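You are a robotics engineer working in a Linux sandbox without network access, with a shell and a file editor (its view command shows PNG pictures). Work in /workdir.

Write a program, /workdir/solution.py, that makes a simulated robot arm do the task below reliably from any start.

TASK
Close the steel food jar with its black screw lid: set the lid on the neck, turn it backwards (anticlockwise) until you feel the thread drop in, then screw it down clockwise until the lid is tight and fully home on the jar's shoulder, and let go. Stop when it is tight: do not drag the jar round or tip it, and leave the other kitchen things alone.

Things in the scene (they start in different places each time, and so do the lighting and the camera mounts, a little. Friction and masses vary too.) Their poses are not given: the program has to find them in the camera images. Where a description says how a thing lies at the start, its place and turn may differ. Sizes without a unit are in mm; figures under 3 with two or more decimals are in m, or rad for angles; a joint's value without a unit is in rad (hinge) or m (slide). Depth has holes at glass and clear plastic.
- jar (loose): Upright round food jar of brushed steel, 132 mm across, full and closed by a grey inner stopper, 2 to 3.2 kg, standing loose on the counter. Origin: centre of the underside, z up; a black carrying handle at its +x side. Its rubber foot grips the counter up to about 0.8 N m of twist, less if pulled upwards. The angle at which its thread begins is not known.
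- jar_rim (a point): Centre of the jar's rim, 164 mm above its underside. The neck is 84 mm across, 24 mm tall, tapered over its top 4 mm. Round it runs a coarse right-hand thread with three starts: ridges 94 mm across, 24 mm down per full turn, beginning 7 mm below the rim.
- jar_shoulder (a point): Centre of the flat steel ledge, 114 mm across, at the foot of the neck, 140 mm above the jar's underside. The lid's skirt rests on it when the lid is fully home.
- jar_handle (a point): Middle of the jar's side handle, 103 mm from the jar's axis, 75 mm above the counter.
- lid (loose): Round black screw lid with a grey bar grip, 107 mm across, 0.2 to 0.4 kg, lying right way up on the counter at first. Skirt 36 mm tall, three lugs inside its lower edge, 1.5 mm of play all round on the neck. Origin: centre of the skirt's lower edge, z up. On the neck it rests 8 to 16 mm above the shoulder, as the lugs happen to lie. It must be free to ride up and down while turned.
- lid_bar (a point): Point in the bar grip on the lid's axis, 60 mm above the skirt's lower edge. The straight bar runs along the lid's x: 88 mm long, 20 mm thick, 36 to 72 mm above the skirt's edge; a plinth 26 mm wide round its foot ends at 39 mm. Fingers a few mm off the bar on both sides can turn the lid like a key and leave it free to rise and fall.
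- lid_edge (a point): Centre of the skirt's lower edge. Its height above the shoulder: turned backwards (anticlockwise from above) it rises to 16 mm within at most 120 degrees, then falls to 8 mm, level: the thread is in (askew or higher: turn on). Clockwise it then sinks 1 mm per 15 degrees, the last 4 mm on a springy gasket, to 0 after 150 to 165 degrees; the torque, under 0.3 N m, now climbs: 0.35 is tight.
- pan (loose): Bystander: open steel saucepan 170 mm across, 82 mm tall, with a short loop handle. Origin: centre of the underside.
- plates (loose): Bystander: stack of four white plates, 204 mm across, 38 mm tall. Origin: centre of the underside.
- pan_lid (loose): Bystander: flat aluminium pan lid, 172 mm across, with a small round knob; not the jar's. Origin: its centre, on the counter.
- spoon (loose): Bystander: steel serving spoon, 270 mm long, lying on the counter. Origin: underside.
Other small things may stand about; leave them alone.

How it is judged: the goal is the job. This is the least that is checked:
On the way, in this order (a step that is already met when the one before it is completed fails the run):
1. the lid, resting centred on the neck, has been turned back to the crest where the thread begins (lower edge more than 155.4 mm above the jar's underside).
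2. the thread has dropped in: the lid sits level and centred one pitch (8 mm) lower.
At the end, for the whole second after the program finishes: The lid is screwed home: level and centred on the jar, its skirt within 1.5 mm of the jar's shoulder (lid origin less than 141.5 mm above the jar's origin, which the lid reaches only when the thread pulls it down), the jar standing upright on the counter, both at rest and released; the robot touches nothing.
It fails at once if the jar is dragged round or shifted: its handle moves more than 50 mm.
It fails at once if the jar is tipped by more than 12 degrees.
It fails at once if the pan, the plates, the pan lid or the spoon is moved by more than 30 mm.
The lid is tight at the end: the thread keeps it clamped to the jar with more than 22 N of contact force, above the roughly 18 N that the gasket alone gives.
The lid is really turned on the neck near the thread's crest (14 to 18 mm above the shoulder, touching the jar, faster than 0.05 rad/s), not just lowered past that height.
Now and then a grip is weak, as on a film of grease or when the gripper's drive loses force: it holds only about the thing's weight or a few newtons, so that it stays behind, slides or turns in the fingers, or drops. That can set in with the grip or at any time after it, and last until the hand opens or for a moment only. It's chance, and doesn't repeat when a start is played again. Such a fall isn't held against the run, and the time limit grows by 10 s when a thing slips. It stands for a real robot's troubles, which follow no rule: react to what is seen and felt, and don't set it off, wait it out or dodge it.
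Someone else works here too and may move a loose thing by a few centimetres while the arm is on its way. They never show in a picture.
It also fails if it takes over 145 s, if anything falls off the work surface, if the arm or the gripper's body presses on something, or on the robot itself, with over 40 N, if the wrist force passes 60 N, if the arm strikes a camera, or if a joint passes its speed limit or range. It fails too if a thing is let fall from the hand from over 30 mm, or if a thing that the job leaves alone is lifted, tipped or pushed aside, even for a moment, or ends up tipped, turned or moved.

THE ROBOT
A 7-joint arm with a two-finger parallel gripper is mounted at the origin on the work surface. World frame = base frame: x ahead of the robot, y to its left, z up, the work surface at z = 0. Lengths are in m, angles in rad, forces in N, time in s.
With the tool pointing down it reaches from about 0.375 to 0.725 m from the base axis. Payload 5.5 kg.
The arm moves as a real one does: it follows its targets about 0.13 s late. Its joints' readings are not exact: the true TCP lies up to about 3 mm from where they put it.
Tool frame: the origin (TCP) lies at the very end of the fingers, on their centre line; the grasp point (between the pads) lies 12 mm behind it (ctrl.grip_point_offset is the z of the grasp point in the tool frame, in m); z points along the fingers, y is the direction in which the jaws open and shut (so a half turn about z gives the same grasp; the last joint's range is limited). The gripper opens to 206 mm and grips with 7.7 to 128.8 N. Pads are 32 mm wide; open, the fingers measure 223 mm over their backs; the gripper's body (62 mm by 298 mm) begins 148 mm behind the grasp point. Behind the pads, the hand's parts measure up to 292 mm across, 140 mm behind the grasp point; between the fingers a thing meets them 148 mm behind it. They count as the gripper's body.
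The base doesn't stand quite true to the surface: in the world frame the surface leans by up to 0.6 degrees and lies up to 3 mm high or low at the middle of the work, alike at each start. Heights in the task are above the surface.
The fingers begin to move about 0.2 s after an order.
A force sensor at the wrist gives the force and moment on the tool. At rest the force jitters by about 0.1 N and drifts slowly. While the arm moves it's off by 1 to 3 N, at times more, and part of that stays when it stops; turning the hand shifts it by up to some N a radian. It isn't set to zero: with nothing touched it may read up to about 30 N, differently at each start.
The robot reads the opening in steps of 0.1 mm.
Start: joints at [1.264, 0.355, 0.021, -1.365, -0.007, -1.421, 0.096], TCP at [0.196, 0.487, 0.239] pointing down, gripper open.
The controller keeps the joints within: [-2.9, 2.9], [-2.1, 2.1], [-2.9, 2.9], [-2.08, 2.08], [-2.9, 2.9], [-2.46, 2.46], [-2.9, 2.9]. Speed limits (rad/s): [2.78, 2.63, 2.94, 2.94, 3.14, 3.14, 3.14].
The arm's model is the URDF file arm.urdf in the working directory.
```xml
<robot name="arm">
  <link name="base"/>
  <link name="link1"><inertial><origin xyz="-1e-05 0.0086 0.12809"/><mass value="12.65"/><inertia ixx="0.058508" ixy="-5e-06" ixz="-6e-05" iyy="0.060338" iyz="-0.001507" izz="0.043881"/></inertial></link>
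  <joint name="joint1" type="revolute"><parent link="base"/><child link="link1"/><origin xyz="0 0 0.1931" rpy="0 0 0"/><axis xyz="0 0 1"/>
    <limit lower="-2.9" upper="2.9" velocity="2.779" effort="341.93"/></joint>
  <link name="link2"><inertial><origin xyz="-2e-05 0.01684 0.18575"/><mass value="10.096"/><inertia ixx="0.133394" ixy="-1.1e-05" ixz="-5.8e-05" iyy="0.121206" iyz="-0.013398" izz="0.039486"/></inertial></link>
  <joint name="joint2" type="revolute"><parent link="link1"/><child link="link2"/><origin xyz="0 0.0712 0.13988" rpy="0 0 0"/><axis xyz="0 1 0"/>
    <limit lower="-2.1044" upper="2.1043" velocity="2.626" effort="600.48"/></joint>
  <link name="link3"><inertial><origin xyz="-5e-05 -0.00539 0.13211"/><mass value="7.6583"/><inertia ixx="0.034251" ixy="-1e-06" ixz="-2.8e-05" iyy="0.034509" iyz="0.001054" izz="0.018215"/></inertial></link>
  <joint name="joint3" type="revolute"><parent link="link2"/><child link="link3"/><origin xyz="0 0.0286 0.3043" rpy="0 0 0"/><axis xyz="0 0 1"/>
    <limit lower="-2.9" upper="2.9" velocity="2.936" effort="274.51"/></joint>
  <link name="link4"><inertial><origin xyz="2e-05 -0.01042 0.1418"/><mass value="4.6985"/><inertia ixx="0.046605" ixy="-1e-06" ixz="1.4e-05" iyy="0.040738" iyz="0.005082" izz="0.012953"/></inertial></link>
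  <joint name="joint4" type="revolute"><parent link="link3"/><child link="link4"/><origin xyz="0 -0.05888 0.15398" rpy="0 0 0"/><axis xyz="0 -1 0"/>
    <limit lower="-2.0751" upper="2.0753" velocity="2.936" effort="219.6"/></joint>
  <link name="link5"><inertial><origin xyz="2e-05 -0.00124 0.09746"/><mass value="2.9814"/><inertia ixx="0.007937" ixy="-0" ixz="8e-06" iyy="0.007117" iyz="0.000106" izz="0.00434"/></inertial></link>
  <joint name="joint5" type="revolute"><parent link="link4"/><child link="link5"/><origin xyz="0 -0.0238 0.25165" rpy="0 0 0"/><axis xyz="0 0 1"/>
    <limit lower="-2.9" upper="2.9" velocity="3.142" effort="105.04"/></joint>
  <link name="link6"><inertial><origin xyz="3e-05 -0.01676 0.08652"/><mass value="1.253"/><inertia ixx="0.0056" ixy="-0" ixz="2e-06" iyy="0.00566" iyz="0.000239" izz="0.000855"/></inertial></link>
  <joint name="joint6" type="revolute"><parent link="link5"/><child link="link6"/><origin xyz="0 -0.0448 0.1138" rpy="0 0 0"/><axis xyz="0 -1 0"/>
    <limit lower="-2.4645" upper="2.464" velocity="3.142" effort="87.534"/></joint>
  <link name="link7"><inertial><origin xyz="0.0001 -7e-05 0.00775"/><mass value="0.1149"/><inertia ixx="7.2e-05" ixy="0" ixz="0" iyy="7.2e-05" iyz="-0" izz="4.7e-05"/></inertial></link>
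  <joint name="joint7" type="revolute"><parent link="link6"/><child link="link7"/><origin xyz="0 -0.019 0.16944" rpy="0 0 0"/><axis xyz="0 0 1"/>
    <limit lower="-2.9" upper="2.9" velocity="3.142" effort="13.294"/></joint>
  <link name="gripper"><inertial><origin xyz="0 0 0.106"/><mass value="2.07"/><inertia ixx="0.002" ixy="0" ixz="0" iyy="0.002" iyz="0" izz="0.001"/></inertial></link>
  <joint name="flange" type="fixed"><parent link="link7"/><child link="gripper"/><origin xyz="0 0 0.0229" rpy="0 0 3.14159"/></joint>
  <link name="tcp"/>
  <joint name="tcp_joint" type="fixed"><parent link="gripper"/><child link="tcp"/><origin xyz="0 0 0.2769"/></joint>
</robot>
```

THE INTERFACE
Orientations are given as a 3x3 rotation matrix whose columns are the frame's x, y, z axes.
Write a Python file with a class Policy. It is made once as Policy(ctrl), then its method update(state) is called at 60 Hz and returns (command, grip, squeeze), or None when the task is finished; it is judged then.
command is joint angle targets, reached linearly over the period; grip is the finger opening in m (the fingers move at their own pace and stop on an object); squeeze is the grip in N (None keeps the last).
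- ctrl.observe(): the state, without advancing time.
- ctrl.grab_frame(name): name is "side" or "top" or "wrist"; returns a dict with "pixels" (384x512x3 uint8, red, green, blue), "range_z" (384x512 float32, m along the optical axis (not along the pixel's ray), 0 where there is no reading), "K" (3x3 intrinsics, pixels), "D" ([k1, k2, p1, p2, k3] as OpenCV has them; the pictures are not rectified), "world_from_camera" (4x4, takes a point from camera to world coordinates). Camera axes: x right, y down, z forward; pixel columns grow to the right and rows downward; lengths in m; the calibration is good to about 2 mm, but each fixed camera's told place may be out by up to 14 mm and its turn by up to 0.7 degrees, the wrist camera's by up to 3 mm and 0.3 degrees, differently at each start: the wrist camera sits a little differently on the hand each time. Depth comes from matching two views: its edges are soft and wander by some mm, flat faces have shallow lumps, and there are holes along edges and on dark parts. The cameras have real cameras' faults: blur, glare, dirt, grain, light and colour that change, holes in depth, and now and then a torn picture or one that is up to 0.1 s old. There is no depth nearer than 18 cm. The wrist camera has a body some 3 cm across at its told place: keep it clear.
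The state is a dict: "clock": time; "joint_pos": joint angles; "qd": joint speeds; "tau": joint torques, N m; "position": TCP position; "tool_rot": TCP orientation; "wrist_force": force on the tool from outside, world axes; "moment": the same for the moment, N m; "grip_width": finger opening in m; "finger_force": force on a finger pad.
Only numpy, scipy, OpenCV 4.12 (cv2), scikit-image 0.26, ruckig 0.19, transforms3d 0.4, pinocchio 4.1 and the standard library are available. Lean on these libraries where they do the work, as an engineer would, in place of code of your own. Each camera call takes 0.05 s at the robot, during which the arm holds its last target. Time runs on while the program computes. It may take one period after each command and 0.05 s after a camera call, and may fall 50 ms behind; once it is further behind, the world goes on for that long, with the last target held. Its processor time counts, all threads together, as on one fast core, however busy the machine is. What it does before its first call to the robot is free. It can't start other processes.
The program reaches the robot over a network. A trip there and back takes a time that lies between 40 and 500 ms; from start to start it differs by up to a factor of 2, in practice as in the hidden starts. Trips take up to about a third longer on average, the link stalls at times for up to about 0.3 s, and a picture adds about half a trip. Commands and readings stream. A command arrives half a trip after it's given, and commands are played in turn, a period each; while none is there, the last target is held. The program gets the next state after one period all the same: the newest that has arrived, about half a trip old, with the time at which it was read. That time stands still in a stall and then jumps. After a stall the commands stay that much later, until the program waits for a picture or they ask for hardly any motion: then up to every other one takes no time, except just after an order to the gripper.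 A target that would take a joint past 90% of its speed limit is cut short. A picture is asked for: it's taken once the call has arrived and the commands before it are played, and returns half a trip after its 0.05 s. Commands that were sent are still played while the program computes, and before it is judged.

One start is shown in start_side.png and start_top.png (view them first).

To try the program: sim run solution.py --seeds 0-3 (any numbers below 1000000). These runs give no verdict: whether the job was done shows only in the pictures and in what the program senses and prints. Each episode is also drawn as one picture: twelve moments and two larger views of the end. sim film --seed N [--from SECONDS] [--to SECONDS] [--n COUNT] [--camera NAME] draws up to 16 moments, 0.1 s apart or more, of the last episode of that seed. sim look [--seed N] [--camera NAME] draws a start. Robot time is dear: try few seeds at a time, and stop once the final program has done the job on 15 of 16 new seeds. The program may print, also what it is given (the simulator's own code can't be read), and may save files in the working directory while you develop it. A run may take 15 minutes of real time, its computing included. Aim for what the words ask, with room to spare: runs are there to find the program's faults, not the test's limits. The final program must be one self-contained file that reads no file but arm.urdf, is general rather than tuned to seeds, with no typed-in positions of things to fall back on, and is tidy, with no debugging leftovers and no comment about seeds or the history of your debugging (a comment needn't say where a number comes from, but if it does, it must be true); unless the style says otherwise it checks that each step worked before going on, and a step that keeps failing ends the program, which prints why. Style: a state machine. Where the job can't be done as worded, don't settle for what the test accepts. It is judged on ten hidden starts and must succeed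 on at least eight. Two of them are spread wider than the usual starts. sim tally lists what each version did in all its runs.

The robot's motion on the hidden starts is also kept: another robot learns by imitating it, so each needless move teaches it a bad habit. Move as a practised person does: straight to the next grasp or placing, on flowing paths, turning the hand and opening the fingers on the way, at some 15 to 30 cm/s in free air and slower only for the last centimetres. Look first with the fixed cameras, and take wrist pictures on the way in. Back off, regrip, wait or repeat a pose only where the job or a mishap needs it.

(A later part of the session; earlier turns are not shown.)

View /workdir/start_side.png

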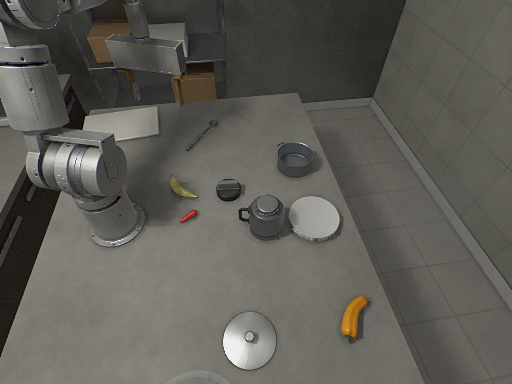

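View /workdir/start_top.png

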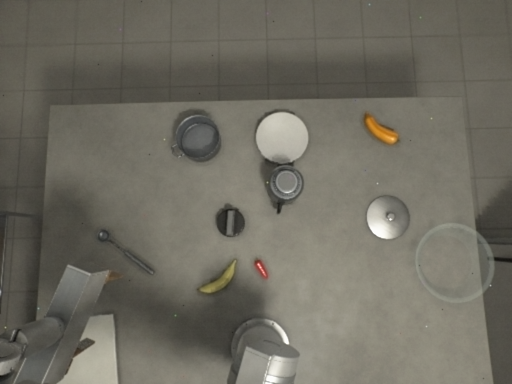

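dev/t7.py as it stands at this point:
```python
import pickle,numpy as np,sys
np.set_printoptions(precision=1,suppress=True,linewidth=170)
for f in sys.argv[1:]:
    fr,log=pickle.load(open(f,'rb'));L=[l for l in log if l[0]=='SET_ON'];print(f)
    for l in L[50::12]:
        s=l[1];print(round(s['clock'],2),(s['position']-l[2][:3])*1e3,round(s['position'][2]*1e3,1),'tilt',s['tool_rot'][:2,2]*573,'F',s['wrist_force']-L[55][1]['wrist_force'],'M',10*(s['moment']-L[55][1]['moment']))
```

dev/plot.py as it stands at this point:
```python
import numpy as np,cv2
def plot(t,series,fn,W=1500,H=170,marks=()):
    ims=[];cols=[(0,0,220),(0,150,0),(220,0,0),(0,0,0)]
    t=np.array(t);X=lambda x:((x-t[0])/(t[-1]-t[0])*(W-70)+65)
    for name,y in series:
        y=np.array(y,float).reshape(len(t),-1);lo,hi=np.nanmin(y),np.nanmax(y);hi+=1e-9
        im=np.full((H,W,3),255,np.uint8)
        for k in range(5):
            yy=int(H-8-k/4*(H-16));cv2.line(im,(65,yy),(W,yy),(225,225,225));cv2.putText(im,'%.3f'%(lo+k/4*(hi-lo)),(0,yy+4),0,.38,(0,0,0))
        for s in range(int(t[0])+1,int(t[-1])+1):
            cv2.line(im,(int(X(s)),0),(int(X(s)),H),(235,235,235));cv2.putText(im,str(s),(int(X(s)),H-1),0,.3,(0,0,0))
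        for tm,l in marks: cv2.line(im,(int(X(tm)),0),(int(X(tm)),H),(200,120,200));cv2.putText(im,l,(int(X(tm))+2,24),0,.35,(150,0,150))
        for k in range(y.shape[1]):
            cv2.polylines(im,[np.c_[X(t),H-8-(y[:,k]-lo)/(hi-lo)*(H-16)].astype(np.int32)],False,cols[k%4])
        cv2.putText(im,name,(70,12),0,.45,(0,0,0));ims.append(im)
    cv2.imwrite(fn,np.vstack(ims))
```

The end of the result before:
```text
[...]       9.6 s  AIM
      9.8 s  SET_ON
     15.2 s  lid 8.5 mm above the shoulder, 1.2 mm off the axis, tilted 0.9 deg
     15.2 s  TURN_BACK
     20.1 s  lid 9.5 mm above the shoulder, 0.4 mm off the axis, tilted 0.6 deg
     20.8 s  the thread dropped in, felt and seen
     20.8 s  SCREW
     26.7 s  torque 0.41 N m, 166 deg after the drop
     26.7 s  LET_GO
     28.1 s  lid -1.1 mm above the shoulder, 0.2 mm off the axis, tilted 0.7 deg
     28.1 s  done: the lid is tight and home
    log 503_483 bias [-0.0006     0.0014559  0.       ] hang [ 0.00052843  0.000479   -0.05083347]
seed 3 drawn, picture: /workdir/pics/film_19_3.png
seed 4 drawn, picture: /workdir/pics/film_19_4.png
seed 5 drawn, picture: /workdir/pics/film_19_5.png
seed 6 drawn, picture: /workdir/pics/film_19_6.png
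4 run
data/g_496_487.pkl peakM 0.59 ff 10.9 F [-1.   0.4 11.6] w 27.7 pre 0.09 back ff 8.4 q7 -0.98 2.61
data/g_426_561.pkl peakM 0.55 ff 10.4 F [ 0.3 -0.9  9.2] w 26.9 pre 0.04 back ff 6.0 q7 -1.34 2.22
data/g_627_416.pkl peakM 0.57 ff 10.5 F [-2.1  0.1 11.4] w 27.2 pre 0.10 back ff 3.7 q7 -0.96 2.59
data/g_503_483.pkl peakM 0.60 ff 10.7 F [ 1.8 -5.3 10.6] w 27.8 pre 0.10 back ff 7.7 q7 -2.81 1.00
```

```bash
cd /workdir; python dev/t7.py data/g_627_416.pkl | tail -16; cat > dev/pl3.py <<'E'
import sys;sys.path.insert(0,'dev')
from plot import plot
import pickle,numpy as np
fr,log=pickle.load(open(sys.argv[1],'rb'))[:2]
t=np.array([l[1]['clock'] for l in log]);k=np.r_[True,np.diff(t)>0];log=[l for l,o in zip(log,k) if o];t=t[k];g=lambda k:np.array([l[1][k] for l in log])
marks=[(t[i],log[i][0]) for i in range(len(log)) if i==0 or log[i][0]!=log[i-1][0]]
p=g('position');v=np.linalg.norm(np.gradient(p,t,axis=0),axis=1)
plot(t,[('speed',v),('xy',p[:,:2]),('z',p[:,2]),('q7',g('joint_pos')[:,6]),('w',g('grip_width')),('F',g('wrist_force')-g('wrist_force')[0]),('ff',g('finger_force')),('Mz',g('moment')[:,2])],sys.argv[2],marks=marks,W=1600,H=130)
E
python dev/pl3.py data/g_503_483.pkl pics/a.png
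```

View /workdir/pics/a.png

```text
data/g_627_416.pkl
10.48 [-35.9 -75.3   4.9] 232.3 tilt [-0.4  0.4] F [-1.4 -0.6  0.3] M [-1.3  0.7 -0. ]
10.69 [-11.4 -23.3   5.2] 229.2 tilt [0.8 2. ] F [0.2 2.  0.6] M [ 2.4 -1.3  0.1]
10.89 [-0.1  2.   7.2] 226.6 tilt [0.6 2.5] F [0.1 3.  0.7] M [ 2.7 -1.2  0.1]
11.04 [-0.   3.4  7.7] 225.6 tilt [-0.5  2. ] F [-0.   0.9  1.2] M [ 0.1 -0.7  0.2]
11.28 [-3.   1.2  2.5] 219.0 tilt [-4.2 -0.9] F [-0.7  0.7  0.6] M [ 0.2 -0.2 -0.1]
11.49 [-1.4  1.3  3.1] 218.0 tilt [-1.3 -0.3] F [-0.6  0.6  0.6] M [-0.4  0.3  0. ]
11.68 [-0.1  0.6  4.1] 217.3 tilt [0.1 0.2] F [-0.3  0.6  0.6] M [-0.1 -0.2  0. ]
11.88 [-0.2 -0.   3.8] 215.5 tilt [-0.3 -0. ] F [-0.5  0.3  0.8] M [-0.   0.1  0.1]
12.07 [0.1 0.1 4.1] 214.3 tilt [0.3 0.2] F [-2.3  2.1 12. ] M [ 3.4  6.8 -0.2]
12.28 [0.4 0.3 3.8] 213.9 tilt [1.1 0.5] F [-3.9  2.7 18.3] M [ 6.  11.  -0.4]
12.97 [0.6 0.4 1.6] 211.6 tilt [1.3 0.6] F [-3.3  3.9 18.3] M [ 9.1  8.9 -0.5]
13.18 [0.6 0.3 1.6] 211.6 tilt [1.3 0.6] F [-3.2  3.9 18.3] M [ 9.2  8.7 -0.6]
13.4 [0.6 0.4 1.5] 211.6 tilt [1.3 0.6] F [-3.3  3.9 18.3] M [ 9.1  8.8 -0.4]
```

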